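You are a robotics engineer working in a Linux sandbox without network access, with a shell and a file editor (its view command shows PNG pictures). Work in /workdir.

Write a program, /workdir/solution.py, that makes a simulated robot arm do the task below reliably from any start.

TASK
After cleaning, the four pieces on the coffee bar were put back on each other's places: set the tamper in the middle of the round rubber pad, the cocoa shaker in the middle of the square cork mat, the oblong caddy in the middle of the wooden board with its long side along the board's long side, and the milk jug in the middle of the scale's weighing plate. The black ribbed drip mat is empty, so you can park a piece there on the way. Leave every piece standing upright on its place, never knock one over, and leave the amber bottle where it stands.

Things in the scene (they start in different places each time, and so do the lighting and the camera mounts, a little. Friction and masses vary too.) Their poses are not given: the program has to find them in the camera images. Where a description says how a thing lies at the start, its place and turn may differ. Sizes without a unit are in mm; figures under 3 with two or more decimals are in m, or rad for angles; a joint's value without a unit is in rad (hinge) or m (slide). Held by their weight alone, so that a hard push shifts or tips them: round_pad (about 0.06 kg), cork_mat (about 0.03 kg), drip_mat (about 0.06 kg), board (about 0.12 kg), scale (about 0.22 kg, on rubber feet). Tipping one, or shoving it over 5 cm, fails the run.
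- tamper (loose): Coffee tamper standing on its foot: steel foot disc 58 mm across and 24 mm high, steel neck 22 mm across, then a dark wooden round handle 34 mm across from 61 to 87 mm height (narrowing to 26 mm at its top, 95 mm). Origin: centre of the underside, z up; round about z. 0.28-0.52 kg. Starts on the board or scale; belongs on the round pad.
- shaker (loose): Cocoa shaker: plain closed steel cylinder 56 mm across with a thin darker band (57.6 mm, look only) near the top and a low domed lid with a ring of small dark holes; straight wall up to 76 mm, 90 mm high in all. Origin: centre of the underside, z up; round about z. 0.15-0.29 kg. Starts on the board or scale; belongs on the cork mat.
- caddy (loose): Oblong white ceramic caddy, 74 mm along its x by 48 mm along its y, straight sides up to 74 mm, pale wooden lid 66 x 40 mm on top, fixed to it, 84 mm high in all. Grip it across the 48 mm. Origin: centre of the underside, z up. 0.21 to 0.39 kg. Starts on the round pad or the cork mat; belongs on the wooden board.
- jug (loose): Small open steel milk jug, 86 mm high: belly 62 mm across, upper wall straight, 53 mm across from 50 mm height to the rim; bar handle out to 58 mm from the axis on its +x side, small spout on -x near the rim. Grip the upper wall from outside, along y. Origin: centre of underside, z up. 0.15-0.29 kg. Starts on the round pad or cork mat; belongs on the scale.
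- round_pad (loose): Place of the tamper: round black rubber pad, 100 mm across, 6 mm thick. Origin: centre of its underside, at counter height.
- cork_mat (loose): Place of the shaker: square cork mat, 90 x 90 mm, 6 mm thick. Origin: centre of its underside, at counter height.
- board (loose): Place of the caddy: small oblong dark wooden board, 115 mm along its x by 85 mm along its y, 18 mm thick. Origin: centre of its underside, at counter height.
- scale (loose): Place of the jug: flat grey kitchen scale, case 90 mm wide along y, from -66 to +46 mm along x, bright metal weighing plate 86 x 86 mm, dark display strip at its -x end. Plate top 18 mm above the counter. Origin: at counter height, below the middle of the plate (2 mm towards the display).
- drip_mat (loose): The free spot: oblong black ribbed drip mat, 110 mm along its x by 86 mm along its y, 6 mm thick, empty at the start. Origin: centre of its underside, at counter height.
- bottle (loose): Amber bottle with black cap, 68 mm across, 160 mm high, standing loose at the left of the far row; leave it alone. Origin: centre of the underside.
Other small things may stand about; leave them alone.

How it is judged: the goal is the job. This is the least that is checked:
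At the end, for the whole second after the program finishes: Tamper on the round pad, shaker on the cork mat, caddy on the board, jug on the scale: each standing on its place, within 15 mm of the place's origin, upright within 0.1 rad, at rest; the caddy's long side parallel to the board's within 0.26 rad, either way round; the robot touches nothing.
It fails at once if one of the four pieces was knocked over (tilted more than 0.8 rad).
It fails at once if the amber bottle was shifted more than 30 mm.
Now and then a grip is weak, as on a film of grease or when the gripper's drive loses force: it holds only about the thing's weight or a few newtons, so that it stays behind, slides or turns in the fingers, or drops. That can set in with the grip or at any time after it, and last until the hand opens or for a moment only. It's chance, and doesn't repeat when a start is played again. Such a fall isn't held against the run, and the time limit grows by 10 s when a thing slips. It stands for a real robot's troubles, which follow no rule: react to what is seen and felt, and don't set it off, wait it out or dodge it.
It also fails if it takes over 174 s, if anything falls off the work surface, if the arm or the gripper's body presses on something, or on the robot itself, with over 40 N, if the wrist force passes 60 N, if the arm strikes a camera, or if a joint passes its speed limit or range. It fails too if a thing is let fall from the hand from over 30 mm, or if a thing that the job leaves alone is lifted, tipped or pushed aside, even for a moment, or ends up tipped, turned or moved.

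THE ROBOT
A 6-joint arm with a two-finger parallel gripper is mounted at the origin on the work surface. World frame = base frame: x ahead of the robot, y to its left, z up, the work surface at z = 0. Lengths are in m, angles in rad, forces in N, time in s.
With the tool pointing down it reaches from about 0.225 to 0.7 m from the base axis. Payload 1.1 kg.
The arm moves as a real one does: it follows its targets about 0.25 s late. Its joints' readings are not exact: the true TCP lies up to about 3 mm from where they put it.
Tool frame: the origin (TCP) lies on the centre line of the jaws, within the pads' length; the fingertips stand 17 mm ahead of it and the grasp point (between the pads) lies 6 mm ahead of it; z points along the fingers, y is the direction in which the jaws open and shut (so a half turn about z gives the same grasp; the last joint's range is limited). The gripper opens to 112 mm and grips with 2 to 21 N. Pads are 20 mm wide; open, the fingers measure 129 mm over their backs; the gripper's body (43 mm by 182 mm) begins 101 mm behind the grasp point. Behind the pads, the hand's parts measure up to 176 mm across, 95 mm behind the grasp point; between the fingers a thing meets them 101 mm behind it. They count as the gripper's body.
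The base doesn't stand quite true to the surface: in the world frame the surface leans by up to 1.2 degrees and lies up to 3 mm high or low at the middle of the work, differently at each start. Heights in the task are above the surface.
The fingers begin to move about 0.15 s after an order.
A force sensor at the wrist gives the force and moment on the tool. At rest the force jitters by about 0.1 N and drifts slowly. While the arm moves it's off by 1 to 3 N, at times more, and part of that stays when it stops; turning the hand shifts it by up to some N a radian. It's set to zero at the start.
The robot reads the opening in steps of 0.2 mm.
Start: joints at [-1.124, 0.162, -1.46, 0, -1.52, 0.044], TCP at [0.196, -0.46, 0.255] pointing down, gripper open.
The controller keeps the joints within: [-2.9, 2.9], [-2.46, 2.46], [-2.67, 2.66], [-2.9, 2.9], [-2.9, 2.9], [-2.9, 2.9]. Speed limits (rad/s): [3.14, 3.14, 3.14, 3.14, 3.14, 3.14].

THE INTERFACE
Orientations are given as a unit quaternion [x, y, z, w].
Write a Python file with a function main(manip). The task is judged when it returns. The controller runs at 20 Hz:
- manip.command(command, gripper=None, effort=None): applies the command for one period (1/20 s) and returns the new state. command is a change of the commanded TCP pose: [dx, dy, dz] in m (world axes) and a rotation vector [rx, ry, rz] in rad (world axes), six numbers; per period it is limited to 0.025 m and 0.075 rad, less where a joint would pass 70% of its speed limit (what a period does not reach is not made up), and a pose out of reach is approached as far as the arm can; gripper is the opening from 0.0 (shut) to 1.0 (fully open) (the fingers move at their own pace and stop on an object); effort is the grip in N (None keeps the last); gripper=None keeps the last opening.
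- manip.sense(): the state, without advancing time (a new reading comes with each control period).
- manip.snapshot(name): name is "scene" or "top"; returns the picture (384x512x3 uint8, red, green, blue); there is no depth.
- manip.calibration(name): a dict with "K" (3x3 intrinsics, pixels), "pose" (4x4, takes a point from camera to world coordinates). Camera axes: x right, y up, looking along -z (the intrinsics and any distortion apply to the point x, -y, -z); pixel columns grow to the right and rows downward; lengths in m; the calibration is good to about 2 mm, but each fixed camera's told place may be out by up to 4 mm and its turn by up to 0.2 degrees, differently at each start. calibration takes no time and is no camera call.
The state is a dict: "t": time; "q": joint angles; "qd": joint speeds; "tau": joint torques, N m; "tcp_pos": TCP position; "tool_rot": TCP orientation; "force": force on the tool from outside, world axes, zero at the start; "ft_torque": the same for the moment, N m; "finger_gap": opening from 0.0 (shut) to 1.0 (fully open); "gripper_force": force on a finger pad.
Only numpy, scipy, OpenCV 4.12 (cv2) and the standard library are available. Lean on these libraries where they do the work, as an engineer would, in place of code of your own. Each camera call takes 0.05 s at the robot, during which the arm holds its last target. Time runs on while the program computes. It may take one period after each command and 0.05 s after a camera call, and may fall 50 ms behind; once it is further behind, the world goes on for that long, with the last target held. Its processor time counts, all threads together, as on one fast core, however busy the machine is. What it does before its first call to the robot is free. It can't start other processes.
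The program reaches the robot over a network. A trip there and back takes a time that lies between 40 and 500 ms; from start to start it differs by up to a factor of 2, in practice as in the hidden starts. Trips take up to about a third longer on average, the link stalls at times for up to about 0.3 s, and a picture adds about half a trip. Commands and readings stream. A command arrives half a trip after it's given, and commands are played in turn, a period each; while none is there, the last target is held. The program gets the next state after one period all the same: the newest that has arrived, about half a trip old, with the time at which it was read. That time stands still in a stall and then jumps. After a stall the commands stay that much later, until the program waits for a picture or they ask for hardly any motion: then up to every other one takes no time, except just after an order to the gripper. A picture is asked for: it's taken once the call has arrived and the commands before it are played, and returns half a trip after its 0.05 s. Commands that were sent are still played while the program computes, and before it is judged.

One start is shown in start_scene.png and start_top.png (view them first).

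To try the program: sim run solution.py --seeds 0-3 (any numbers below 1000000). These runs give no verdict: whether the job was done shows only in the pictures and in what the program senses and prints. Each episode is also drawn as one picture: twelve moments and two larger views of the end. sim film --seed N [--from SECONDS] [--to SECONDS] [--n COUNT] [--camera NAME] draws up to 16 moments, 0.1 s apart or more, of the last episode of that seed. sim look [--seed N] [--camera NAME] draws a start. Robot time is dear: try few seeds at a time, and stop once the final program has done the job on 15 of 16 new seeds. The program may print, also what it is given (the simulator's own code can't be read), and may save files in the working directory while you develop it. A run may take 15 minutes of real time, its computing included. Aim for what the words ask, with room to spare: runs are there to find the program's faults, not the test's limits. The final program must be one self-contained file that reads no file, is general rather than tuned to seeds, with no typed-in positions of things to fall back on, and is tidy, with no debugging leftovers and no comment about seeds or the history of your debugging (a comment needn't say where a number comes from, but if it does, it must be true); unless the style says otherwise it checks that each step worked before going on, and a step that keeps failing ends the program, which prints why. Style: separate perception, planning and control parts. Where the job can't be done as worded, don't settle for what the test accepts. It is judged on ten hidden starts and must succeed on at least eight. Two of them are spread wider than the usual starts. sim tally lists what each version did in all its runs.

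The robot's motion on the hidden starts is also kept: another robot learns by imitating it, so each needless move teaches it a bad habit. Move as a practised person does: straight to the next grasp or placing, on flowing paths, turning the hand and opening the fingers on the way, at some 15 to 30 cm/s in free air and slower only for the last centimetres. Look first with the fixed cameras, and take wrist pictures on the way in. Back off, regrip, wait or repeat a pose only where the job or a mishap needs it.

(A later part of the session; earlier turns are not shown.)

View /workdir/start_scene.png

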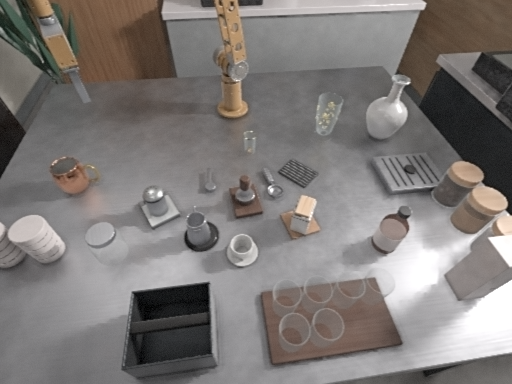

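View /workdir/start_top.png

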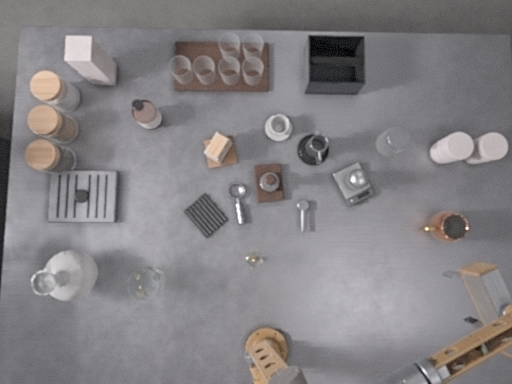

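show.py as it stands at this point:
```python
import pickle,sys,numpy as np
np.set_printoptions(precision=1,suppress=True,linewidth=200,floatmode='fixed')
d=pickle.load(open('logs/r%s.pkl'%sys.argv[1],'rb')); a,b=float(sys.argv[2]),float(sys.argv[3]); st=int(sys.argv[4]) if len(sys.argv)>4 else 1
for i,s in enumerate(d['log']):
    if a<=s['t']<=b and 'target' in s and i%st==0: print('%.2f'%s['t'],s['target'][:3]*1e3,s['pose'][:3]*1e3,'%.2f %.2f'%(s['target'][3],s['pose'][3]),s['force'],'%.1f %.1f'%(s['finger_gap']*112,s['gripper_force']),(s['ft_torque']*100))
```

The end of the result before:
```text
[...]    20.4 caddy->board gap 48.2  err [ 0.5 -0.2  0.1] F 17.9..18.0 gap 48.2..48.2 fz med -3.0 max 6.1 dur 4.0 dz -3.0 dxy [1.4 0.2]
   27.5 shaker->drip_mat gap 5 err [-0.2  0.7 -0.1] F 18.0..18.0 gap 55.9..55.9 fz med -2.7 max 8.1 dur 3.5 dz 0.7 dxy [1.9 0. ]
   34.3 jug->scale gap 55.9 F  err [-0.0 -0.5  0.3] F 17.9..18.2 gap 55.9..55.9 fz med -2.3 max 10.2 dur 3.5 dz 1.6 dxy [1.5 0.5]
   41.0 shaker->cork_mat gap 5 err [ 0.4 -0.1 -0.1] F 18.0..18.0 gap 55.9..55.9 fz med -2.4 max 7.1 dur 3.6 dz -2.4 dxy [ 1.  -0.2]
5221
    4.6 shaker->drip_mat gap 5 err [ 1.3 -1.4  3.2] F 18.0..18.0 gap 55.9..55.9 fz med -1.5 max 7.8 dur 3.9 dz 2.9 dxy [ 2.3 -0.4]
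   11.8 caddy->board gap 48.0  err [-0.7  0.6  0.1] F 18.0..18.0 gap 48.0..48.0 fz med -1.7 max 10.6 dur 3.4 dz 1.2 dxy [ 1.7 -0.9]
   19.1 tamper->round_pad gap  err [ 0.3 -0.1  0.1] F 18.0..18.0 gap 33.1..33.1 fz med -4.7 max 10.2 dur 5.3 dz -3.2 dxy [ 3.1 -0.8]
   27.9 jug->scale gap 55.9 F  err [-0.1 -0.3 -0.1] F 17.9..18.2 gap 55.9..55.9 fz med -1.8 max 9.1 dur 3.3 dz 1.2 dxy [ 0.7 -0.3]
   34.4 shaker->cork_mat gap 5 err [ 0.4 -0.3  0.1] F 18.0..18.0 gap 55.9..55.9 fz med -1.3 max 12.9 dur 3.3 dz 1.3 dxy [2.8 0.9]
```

```bash
cd /workdir; python3 show.py 5749 13.5 15.6 | cut -c1-130; echo; python3 show.py 4223 31.8 33.3| cut -c1-130; echo;  python3 show.py 4223 4.6 9.2 2| cut -c1-130; echo; python3 show.py 5749 24.9 26.3| cut -c1-130; sim film --seed 5 --from 13.5 --to 22.5 --n 16 --camera scene; sim tally | tail -2
```

```text
13.64 [ 692.8 -127.9   76.0] [ 692.5 -127.5   76.1] -1.78 -1.78 [ 0.2 -0.0  0.3] 55.6 18.0 [ 2.0 -3.6 -0.7]
13.69 [ 692.7 -127.7   77.0] [ 692.5 -127.5   76.1] -1.78 -1.78 [-0.1 -0.1  0.2] 55.6 18.0 [ 0.9  0.3 -0.6]
13.74 [ 692.7 -127.7   77.9] [ 692.5 -127.5   76.1] -1.78 -1.78 [ 0.1 -0.0  0.6] 55.6 18.0 [ 3.4  4.9 -0.7]
13.80 [ 692.7 -127.7   79.9] [ 692.5 -127.5   76.1] -1.78 -1.78 [-0.1  0.3  0.9] 56.1 7.9 [ 7.5  7.7 -1.8]
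13.85 [ 692.7 -127.7   83.1] [ 692.5 -127.5   76.1] -1.78 -1.78 [-0.3  0.4  0.7] 56.1 6.8 [ 6.6 11.8 -0.8]
13.90 [ 692.7 -127.7   87.8] [ 692.5 -127.5   76.1] -1.78 -1.78 [-0.2  0.4  0.7] 56.1 6.7 [ 9.1 12.6  0.3]
13.93 [ 692.7 -127.7   94.3] [ 692.5 -127.5   76.1] -1.78 -1.78 [-0.3  0.5  0.9] 56.1 6.7 [ 7.9 11.7 -1.3]
13.99 [ 692.7 -127.7  102.5] [ 692.5 -127.5   76.1] -1.78 -1.78 [-0.1  0.5  0.8] 56.1 6.7 [ 8.8  9.2 -1.3]
14.05 [ 692.7 -127.7  112.2] [ 692.5 -127.5   76.2] -1.78 -1.78 [0.8 0.2 0.4] 56.1 6.7 [ 7.0 -3.8 -0.9]
14.10 [ 692.4 -127.8  121.9] [ 692.5 -127.5   76.2] -1.78 -1.78 [ 0.3  0.5 -0.3] 56.1 6.7 [ 5.5 -2.8 -0.5]
14.15 [ 691.4 -128.5  131.7] [ 692.4 -127.6   76.9] -1.78 -1.78 [ 0.7 -0.1 -0.5] 56.1 6.7 [ -1.8 -19.0  -0.7]
14.20 [ 689.3 -129.8  141.3] [ 692.1 -127.8   79.5] -1.78 -1.78 [ 1.4  0.2 -1.0] 55.9 6.7 [ -2.7 -21.4  -2.4]
14.25 [ 685.9 -131.9  150.5] [ 692.0 -127.9   84.0] -1.77 -1.78 [ 2.1 -0.2 -1.4] 55.6 6.7 [ -3.0 -20.1  -0.8]
14.28 [ 680.7 -135.2  158.9] [ 692.0 -127.9   87.0] -1.77 -1.78 [ 1.8 -0.2 -1.2] 55.4 6.7 [ -4.9 -19.0  -2.2]
14.31 [ 673.6 -139.6  165.9] [ 692.2 -128.0   91.7] -1.77 -1.78 [ 1.6  0.3 -0.7] 54.9 6.7 [ -3.7 -18.9   0.6]
14.40 [ 664.9 -145.0  170.9] [ 692.3 -128.2  106.7] -1.76 -1.78 [ 1.7 -0.6  0.9] 52.3 2.0 [ -2.2 -18.6   0.0]
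14.45 [ 655.0 -151.2  173.9] [ 691.4 -128.6  115.8] -1.76 -1.78 [0.9 0.3 0.3] 38.9 0.0 [ 2.1 -2.7 -1.4]
14.49 [ 655.0 -151.2  173.9] [ 690.4 -129.3  123.4] -1.76 -1.78 [ 0.7  0.1 -0.0] 27.8 0.0 [-0.6 -6.0 -2.1]
14.53 [ 655.0 -151.2  173.9] [ 688.8 -130.4  130.9] -1.76 -1.78 [0.2 0.6 0.4] 16.6 0.0 [ 1.4 -3.5 -0.3]
14.58 [ 655.0 -151.2  173.9] [ 685.7 -132.3  139.7] -1.76 -1.77 [ 1.1 -0.3 -0.0] 6.0 0.0 [ 1.7 -1.4 -0.7]
14.64 [ 655.0 -151.2  173.9] [ 681.8 -135.9  150.4] -1.76 -1.77 [ 1.5 -0.2  0.9] 1.7 0.0 [ 0.8 -7.8 -1.8]
14.69 [ 655.0 -151.2  173.9] [ 676.8 -139.6  158.3] -1.76 -1.77 [ 0.9 -0.5  1.4] 0.7 0.0 [-2.8 -1.3 -0.5]
14.75 [ 655.0 -151.2  173.9] [ 670.3 -143.5  164.9] -1.76 -1.77 [0.7 0.4 0.7] 0.5 0.0 [-1.5 -3.9 -2.0]
14.80 [ 655.0 -151.2  173.9] [ 665.9 -146.4  168.3] -1.76 -1.76 [ 0.1 -0.8  0.2] 3.4 0.0 [ 0.0 -1.5 -0.7]
14.84 [ 655.0 -151.2  173.9] [ 663.2 -148.5  169.9] -1.76 -1.76 [ 0.3 -0.6  0.5] 7.7 0.0 [-0.4 -1.4 -0.5]
14.88 [ 655.0 -151.2  173.9] [ 661.3 -150.0  170.8] -1.76 -1.76 [ 0.2 -0.1  0.1] 11.8 0.0 [-0.8 -0.4 -0.2]
14.95 [ 655.0 -151.2  173.9] [ 658.2 -152.6  171.9] -1.76 -1.76 [ 0.4 -0.6 -0.1] 21.6 0.0 [-2.1 -2.1 -0.7]
14.99 [ 655.0 -151.2  173.9] [ 657.1 -153.0  172.2] -1.76 -1.76 [ 0.3 -0.1  0.2] 27.1 0.0 [-5.0 -0.0 -1.3]
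15.03 [ 655.0 -151.2  173.9] [ 656.5 -152.7  172.4] -1.76 -1.76 [0.4 0.1 0.3] 31.7 0.0 [-2.1 -0.9 -0.9]
15.09 [ 655.0 -151.2  173.9] [ 655.9 -151.6  172.6] -1.76 -1.76 [ 0.1  0.5 -0.1] 40.5 0.0 [-2.4  0.0 -1.5]
15.15 [ 655.0 -151.2  173.9] [ 655.8 -150.0  172.8] -1.76 -1.76 [0.5 0.0 0.1] 48.5 0.0 [ 0.4 -2.2 -2.0]
15.20 [ 655.0 -151.2  173.9] [ 655.9 -148.5  172.9] -1.76 -1.75 [-0.1  1.1 -0.0] 55.2 0.0 [ 7.7 -2.7  0.4]
15.23 [ 655.0 -151.2  173.9] [ 655.8 -149.0  173.0] -1.76 -1.75 [-0.3 -0.1  0.2] 59.7 0.0 [ 0.2  0.4 -0.9]
15.26 [ 655.0 -151.2  173.9] [ 655.6 -149.4  173.0] -1.76 -1.76 [-0.3  0.1 -0.0] 63.1 0.0 [ 1.0 -1.5 -1.2]

31.89 [ 605.9 -164.1   83.0] [ 605.7 -163.7   83.0] 0.30 0.30 [-0.3  0.2 -0.1] 37.7 0.0 [1.2 0.4 2.5]
31.93 [ 605.9 -164.1   83.0] [ 605.8 -164.0   83.0] 0.30 0.30 [-0.3  0.4  0.7] 33.1 18.1 [-0.9 -3.9  0.5]
31.98 [ 605.9 -164.1   83.9] [ 605.8 -164.0   83.0] 0.30 0.30 [-0.4 -0.2  0.5] 33.1 18.0 [-6.0  4.0 -0.2]
32.02 [ 605.9 -164.1   84.8] [ 605.8 -164.0   83.0] 0.30 0.30 [-0.1  0.3  0.8] 33.1 18.0 [ 6.9 -0.6  1.2]
32.08 [ 605.9 -164.1   86.8] [ 605.8 -164.0   83.0] 0.30 0.30 [-0.1  0.2  0.7] 33.1 18.0 [ 2.7 -1.6 -0.6]
32.13 [ 605.9 -164.1   90.0] [ 605.8 -164.0   83.0] 0.30 0.30 [0.0 0.4 0.7] 33.1 14.9 [ 6.3 -1.8  1.9]
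32.19 [ 605.9 -164.1   94.8] [ 605.8 -164.0   83.0] 0.30 0.30 [-0.2  0.5  0.5] 33.1 14.6 [ 4.1 -1.9  0.9]
32.22 [ 605.9 -164.1  101.2] [ 605.8 -164.0   83.0] 0.30 0.30 [-0.2  0.1  0.7] 33.1 14.6 [-0.4  1.2 -0.2]
32.29 [ 605.9 -164.1  109.5] [ 605.8 -164.0   83.0] 0.30 0.30 [-0.2  0.3  0.7] 33.1 14.5 [4.1 0.2 1.4]
32.31 [ 605.9 -164.1  119.5] [ 605.8 -164.0   83.0] 0.30 0.30 [-0.1  0.4  0.8] 33.1 14.5 [ 4.0 -0.5 -1.1]
32.38 [ 605.9 -164.1  131.2] [ 605.7 -164.0   83.0] 0.30 0.30 [ 1.1 -0.5 -0.3] 33.1 14.5 [ -7.3 -19.0   1.9]
32.43 [ 605.9 -163.7  144.4] [ 603.9 -163.6   83.5] 0.30 0.31 [-0.1  0.2 -1.9] 33.1 14.5 [-3.2 -3.5  0.7]
32.49 [ 605.7 -162.1  157.7] [ 602.9 -163.3   86.7] 0.30 0.31 [-0.1  1.1 -1.9] 33.3 14.5 [-4.0  0.5  1.9]
32.54 [ 605.3 -158.5  170.6] [ 603.1 -163.3   92.1] 0.30 0.31 [-0.8  1.3 -3.3] 33.3 14.5 [-0.0  0.8  2.0]
32.58 [ 604.8 -152.9  181.7] [ 603.4 -163.2   98.1] 0.30 0.31 [-0.5 -0.2 -2.7] 33.3 14.5 [ 1.4  0.5 -0.1]
32.64 [ 604.1 -145.6  190.4] [ 603.6 -163.1  108.6] 0.30 0.31 [-0.6  0.3 -0.4] 33.1 14.5 [ 0.8 -0.7  1.6]
32.67 [ 603.1 -136.2  197.0] [ 603.8 -163.1  115.1] 0.30 0.31 [ 0.1 -0.2 -0.7] 33.1 14.5 [ 0.7 -0.6  1.8]
32.74 [ 602.0 -124.7  201.5] [ 604.1 -163.0  130.0] 0.30 0.30 [-0.5 -0.4  1.3] 25.2 1.5 [-2.0  2.2  1.3]
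32.79 [ 600.7 -111.5  203.7] [ 604.9 -162.4  142.3] 0.30 0.30 [ 0.0 -1.0  0.7] 11.8 0.0 [-1.0  0.9  0.1]
32.83 [ 600.7 -111.5  203.7] [ 605.6 -161.7  149.5] 0.30 0.30 [-0.3 -0.6 -1.6] 5.8 0.0 [-3.5  0.6  0.3]
32.88 [ 600.7 -111.5  203.7] [ 605.2 -159.9  159.8] 0.30 0.30 [-0.5  0.2  0.4] 2.2 0.0 [-0.6 -0.7 -0.4]
32.93 [ 600.7 -111.5  203.7] [ 604.3 -155.1  171.0] 0.30 0.30 [-0.2 -0.3  0.5] 0.5 0.0 [-5.5  0.0 -0.6]
32.98 [ 600.7 -111.5  203.7] [ 603.9 -147.9  179.2] 0.30 0.29 [-0.0  1.1 -0.0] 0.5 0.0 [-0.6 -0.4  0.4]
33.02 [ 600.7 -111.5  203.7] [ 603.3 -141.1  185.0] 0.30 0.30 [-0.9  0.5  1.2] 0.5 0.0 [-1.6 -0.9  0.3]
33.09 [ 600.7 -111.5  203.7] [ 602.3 -129.4  191.7] 0.30 0.30 [-0.6  0.3  1.4] 1.0 0.0 [-2.2  0.7  2.0]
33.14 [ 600.7 -111.5  203.7] [ 601.3 -122.3  195.0] 0.30 0.31 [-0.2  0.7  1.1] 5.0 0.0 [11.9 -0.4  0.5]
33.19 [ 600.7 -111.5  203.7] [ 600.9 -119.2  197.4] 0.30 0.31 [-0.1 -0.3 -0.1] 10.8 0.0 [-1.8 -0.0  0.0]
33.23 [ 600.7 -111.5  203.7] [ 601.0 -117.2  198.5] 0.30 0.31 [-0.3  0.4  0.2] 15.1 0.0 [ 2.2 -1.5 -0.1]
33.27 [ 600.7 -111.5  203.7] [ 600.8 -115.0  199.9] 0.30 0.31 [ 0.4 -0.0  0.3] 21.6 0.0 [ 1.4 -0.3  0.5]

4.65 [ 484.3 -285.0   81.8] [ 484.3 -285.0   80.9] 0.41 0.41 [-0.2  0.1  0.4] 55.4 18.0 [-3.2  1.8  0.6]
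4.75 [ 484.3 -285.0   84.7] [ 484.3 -285.0   80.9] 0.41 0.41 [-0.1  0.3  0.4] 55.4 18.0 [ 1.5 -1.4  0.5]
4.86 [ 484.3 -285.0   92.7] [ 484.3 -285.0   80.9] 0.41 0.41 [-0.3  0.4  0.4] 55.4 18.0 [-2.3 -0.4  0.4]
4.95 [ 484.3 -285.0  107.6] [ 484.3 -285.0   80.9] 0.41 0.41 [-0.0  0.4  0.2] 55.4 18.0 [-1.2 -0.1  1.9]
5.06 [ 484.4 -284.8  129.4] [ 482.9 -284.1   81.0] 0.41 0.41 [-0.0 -0.2 -1.5] 55.4 18.0 [-6.9 -7.3 -0.3]
5.15 [ 485.4 -282.8  156.1] [ 479.9 -282.4   84.2] 0.41 0.41 [ 0.1 -0.7 -3.2] 55.4 17.9 [-0.7  0.3  1.4]
5.23 [ 488.1 -277.4  182.3] [ 480.7 -282.7   93.9] 0.41 0.42 [-0.0  0.2 -2.5] 55.4 17.9 [-1.3  1.9  0.6]
5.36 [ 493.7 -266.0  205.7] [ 484.5 -284.3  116.8] 0.41 0.41 [ 0.4 -1.4 -3.2] 55.4 18.0 [-3.1 -1.8  1.2]
5.44 [ 502.1 -249.0  219.4] [ 485.2 -283.1  134.8] 0.41 0.41 [-0.2  0.3 -2.4] 55.4 18.0 [-1.0  0.8  2.4]
5.56 [ 513.4 -226.2  222.9] [ 488.0 -279.2  162.1] 0.41 0.41 [-0.4  0.2 -2.5] 55.4 18.0 [-2.4  2.6  1.8]
5.65 [ 525.3 -202.0  222.9] [ 491.1 -274.0  182.7] 0.41 0.41 [-1.5 -2.1 -2.3] 53.5 19.8 [-17.7   5.6   0.2]
5.76 [ 537.3 -177.8  222.9] [ 498.7 -259.5  200.9] 0.41 0.40 [-1.1 -0.4 -1.1] 53.5 20.4 [-4.6  3.5  0.2]
5.85 [ 549.3 -153.7  222.9] [ 506.9 -242.9  210.2] 0.41 0.40 [-1.2 -0.6  0.1] 53.5 20.4 [-1.4  2.5  0.8]
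5.95 [ 561.2 -129.5  222.9] [ 517.2 -221.9  215.7] 0.41 0.40 [-1.8 -0.6 -2.5] 53.5 20.4 [-2.0  2.3  0.4]
6.05 [ 573.2 -105.3  222.9] [ 528.3 -198.9  220.3] 0.41 0.40 [-0.4  0.5 -2.7] 53.5 20.4 [-2.3  1.4 -1.1]
6.16 [585.1 -81.1 222.9] [ 541.0 -171.6  222.4] 0.41 0.41 [ 0.3  0.2 -1.6] 53.5 20.4 [-1.9  1.6 -0.6]
6.26 [597.1 -56.9 222.9] [ 552.6 -147.1  223.1] 0.41 0.41 [-0.5  0.8 -0.8] 53.5 20.4 [-3.2  2.0 -0.4]
6.36 [609.1 -32.7 222.9] [ 564.3 -123.2  223.4] 0.41 0.41 [-0.8  1.1 -0.9] 53.5 20.4 [ 1.4  1.9 -0.9]
6.45 [621.0  -8.5 222.9] [ 575.2 -101.2  223.6] 0.41 0.41 [ 0.4  0.7 -1.5] 53.5 20.4 [ 0.1 -0.5 -1.4]
6.55 [633.0  15.6 222.9] [587.2 -77.2 223.7] 0.41 0.41 [-0.5  0.4 -1.9] 53.5 20.4 [-0.1 -0.2  0.1]
6.66 [644.9  39.8 222.9] [600.1 -51.1 223.8] 0.41 0.41 [ 0.5 -0.3 -0.4] 53.5 20.4 [-0.5 -0.0  1.2]
6.76 [656.9  64.0 222.5] [612.1 -27.1 223.9] 0.41 0.41 [ 0.1 -1.5 -1.9] 53.5 20.4 [-1.1 -0.1 -0.6]
6.85 [667.0  84.4 214.8] [623.2  -5.0 224.0] 0.41 0.41 [ 0.4 -1.4 -1.6] 53.5 20.4 [-0.2  0.5  2.6]
6.96 [674.1  98.7 197.5] [636.2  21.2 224.0] 0.41 0.41 [-1.7 -0.6 -0.9] 53.5 20.4 [0.0 0.3 0.8]
7.05 [677.9 106.5 176.3] [647.4  42.9 223.0] 0.41 0.41 [-1.8  1.0 -0.3] 53.5 20.4 [1.8 1.4 2.7]
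7.16 [679.7 110.2 154.3] [659.8  66.3 216.8] 0.41 0.41 [-0.2  0.6 -1.3] 53.5 20.1 [ 6.1 -6.2 -0.0]
7.22 [680.4 111.5 132.2] [665.0  78.3 209.4] 0.41 0.41 [-0.5  0.1  0.0] 53.5 20.5 [5.1 1.0 1.6]
7.35 [680.4 111.6 113.2] [672.8  94.6 189.4] 0.41 0.41 [ 1.1  1.7 -2.3] 53.5 20.4 [5.8 0.5 0.8]
7.45 [680.4 111.6  99.1] [678.4 102.8 171.8] 0.41 0.41 [ 0.2  0.1 -1.9] 53.5 20.5 [ 4.7 -6.3  0.9]
7.55 [680.4 111.6  90.0] [680.7 107.4 151.6] 0.41 0.41 [-0.3 -0.1 -1.6] 53.5 20.4 [ 2.9 -0.3  1.1]
7.66 [680.4 111.6  85.9] [681.8 109.9 130.8] 0.41 0.41 [ 0.3  1.4 -2.5] 53.5 20.4 [1.8 0.9 0.2]
7.74 [680.4 111.6  85.9] [682.1 110.8 117.2] 0.41 0.41 [ 0.7  0.5 -3.1] 53.5 20.4 [ 1.5 -0.7  0.2]
7.86 [680.4 111.6  85.1] [681.8 111.1 102.5] 0.41 0.41 [ 0.5  0.4 -1.6] 53.5 20.4 [2.4 0.3 1.4]
7.96 [680.4 111.6  83.5] [681.1 111.2  94.5] 0.41 0.41 [-0.0  0.0 -1.7] 53.5 20.4 [0.7 0.4 0.0]
8.05 [680.4 111.6  81.9] [680.7 111.2  90.5] 0.41 0.41 [-0.3  0.1 -1.6] 53.5 20.4 [ 1.5 -0.8  1.1]
8.16 [680.4 111.6  80.3] [680.6 111.2  89.7] 0.41 0.41 [-0.9 -0.0  2.0] 53.5 20.5 [6.7 9.9 1.6]
8.26 [680.4 111.6  89.7] [681.3 111.4  89.7] 0.41 0.42 [-1.8 -0.7  6.1] 53.5 20.5 [ 9.3 47.8  6.1]
8.35 [680.4 111.6  89.7] [682.0 111.6  89.6] 0.41 0.42 [-1.5 -0.8  7.9] 53.5 20.5 [15.3 53.6  4.5]
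8.45 [680.4 111.6  89.7] [682.3 111.7  89.6] 0.41 0.42 [-1.9 -0.5  9.0] 53.5 20.5 [15.5 54.3  6.1]
8.56 [680.4 111.6  89.7] [682.1 111.6  89.7] 0.41 0.42 [-0.0 -0.3  7.1] 53.5 20.5 [17.5 13.8  2.1]
8.66 [680.4 111.6  89.7] [682.1 111.5  89.6] 0.41 0.42 [ 0.2 -0.2  3.4] 54.0 3.0 [-2.4 -3.7  0.0]
8.75 [680.4 111.6  89.7] [681.1 111.4  88.1] 0.41 0.42 [-0.1  0.0  0.2] 62.6 0.0 [ 1.1 -0.3  0.5]
8.86 [680.4 111.6  91.5] [679.3 111.1  88.0] 0.41 0.42 [-0.2  0.1 -0.3] 76.8 0.0 [0.2 3.2 0.1]
8.96 [680.4 111.6  96.8] [680.8 111.3  87.8] 0.41 0.42 [ 0.2  0.5 -0.4] 87.1 0.0 [ 2.0 -2.0 -0.2]
9.04 [680.4 111.6 108.1] [680.5 111.3  88.1] 0.41 0.41 [-0.0  0.3  0.5] 88.7 0.0 [0.1 0.7 1.3]
9.15 [679.7 111.2 126.4] [679.2 111.1  88.6] 0.41 0.41 [ 0.2  0.0 -0.2] 89.0 0.0 [0.6 1.3 1.4]

24.93 [ 430.5 -291.2   93.0] [ 438.7 -290.8  144.8] 0.40 0.41 [-0.9 -0.6 -1.9] 55.4 17.9 [-1.6  7.5  2.3]
24.98 [ 430.5 -291.2   93.0] [ 436.7 -292.0  139.3] 0.40 0.40 [-0.1 -0.9 -0.8] 55.4 18.0 [-4.8  6.1  2.1]
25.01 [ 430.5 -291.2   93.0] [ 435.6 -292.9  134.8] 0.40 0.40 [-0.0 -0.3 -1.7] 55.4 17.9 [-4.5  1.5 -0.4]
25.08 [ 430.5 -291.2   93.0] [ 433.6 -293.9  124.8] 0.40 0.40 [ 0.4 -0.5 -2.1] 55.4 17.9 [-4.6  3.3  2.6]
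25.10 [ 430.5 -291.2   93.0] [ 433.3 -294.1  122.7] 0.40 0.40 [ 0.6 -1.1 -1.6] 55.4 17.9 [-5.9  3.0  1.0]
25.15 [ 430.5 -291.2   93.0] [ 432.7 -294.1  116.4] 0.40 0.39 [ 0.1 -1.7 -2.4] 55.4 17.9 [-7.4  0.8  1.9]
25.20 [ 430.5 -291.2   92.2] [ 432.1 -293.7  110.7] 0.40 0.40 [ 0.8 -0.8 -2.5] 55.4 17.9 [-5.3  0.5  1.1]
25.28 [ 430.5 -291.2   91.4] [ 431.7 -292.4  103.5] 0.40 0.40 [-0.1 -0.7 -2.6] 55.4 17.9 [-4.1  3.1  2.6]
25.33 [ 430.5 -291.2   90.6] [ 432.0 -291.3  100.5] 0.40 0.40 [ 0.4 -0.2 -1.7] 55.4 17.9 [-4.3  1.9  1.8]
25.37 [ 430.5 -291.2   89.8] [ 432.3 -290.5   99.0] 0.40 0.40 [ 0.8  0.5 -1.9] 55.4 17.9 [ 5.2 -3.6  1.6]
25.43 [ 430.5 -291.2   89.0] [ 431.9 -290.8   96.8] 0.40 0.40 [ 0.3 -0.6 -1.9] 55.4 17.9 [-4.4  3.1  1.0]
25.47 [ 430.5 -291.2   88.2] [ 431.7 -290.9   95.9] 0.40 0.40 [ 0.4 -0.4 -2.2] 55.4 17.9 [-2.1 -0.3  1.9]
25.52 [ 430.5 -291.2   87.4] [ 431.6 -290.8   94.7] 0.40 0.40 [-0.1 -0.2 -2.2] 55.4 17.9 [-5.1  4.7  2.5]
25.58 [ 430.5 -291.2   86.6] [ 432.2 -290.6   94.4] 0.40 0.40 [-0.1  0.6  1.9] 55.4 18.0 [22.2 14.1  3.2]
25.63 [ 430.5 -291.2   85.8] [ 432.3 -290.6   94.3] 0.40 0.40 [-0.6  1.0  3.8] 55.4 18.1 [45.9 26.8  3.4]
25.68 [ 430.5 -291.2   94.3] [ 432.3 -290.7   94.2] 0.40 0.40 [-1.0  1.6  6.7] 55.4 18.1 [72.4 39.0  2.6]
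25.73 [ 430.5 -291.2   94.3] [ 432.4 -290.7   94.2] 0.40 0.40 [-1.3  2.2  8.3] 55.4 18.1 [82.0 51.4  4.7]
25.78 [ 430.5 -291.2   94.3] [ 432.4 -290.7   94.2] 0.40 0.40 [-2.1  2.2 10.0] 55.4 18.2 [98.2 66.3  5.0]
25.82 [ 430.5 -291.2   94.3] [ 432.4 -290.7   94.1] 0.40 0.40 [-2.6  2.4 11.5] 55.4 18.2 [113.5  76.5   5.3]
25.88 [ 430.5 -291.2   94.3] [ 432.5 -290.7   94.1] 0.40 0.40 [-2.9  2.6 11.9] 55.4 18.2 [115.3  79.5   5.6]
25.93 [ 430.5 -291.2   94.3] [ 432.5 -290.7   94.1] 0.40 0.40 [-2.7  3.0 11.6] 55.4 18.2 [113.1  80.9   6.1]
25.96 [ 430.5 -291.2   94.3] [ 432.4 -290.7   94.1] 0.40 0.40 [-2.3  2.4 11.1] 55.4 18.2 [106.7  70.1   6.1]
26.03 [ 430.5 -291.2   94.3] [ 432.4 -290.7   94.2] 0.40 0.40 [-1.4  1.7  9.9] 55.4 18.2 [78.6 45.1  3.2]
26.08 [ 430.5 -291.2   94.3] [ 432.3 -290.7   94.2] 0.40 0.40 [-1.0  1.3  8.4] 55.4 18.1 [65.5 32.3  2.9]
26.13 [ 430.5 -291.2   94.3] [ 432.7 -291.1   93.2] 0.40 0.40 [0.4 0.5 0.2] 57.6 0.0 [ 1.8 -3.7  1.9]
26.17 [ 430.5 -291.2   94.3] [ 432.7 -291.5   92.7] 0.40 0.40 [-0.3 -0.4 -0.8] 60.9 0.0 [-3.1 -0.0  0.8]
26.23 [ 430.5 -291.2   95.2] [ 432.3 -291.4   93.1] 0.40 0.40 [ 0.2 -0.5  0.7] 67.9 0.0 [-4.5 -0.7  1.3]
26.27 [ 430.5 -291.2   96.1] [ 431.5 -291.1   92.8] 0.40 0.40 [ 0.0 -0.2 -0.9] 73.2 0.0 [-3.5 -1.5  2.0]
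picture: /workdir/pics/part_1_5.png
version 6, dev.py: 4 runs, on seeds 5,7,10,13; peak wrist force 14 N, highest fall 0 mm, largest shift of a thing to be left alone 2 mm
The program as it stands hasn't run.
```

View /workdir/pics/part_1_5.png

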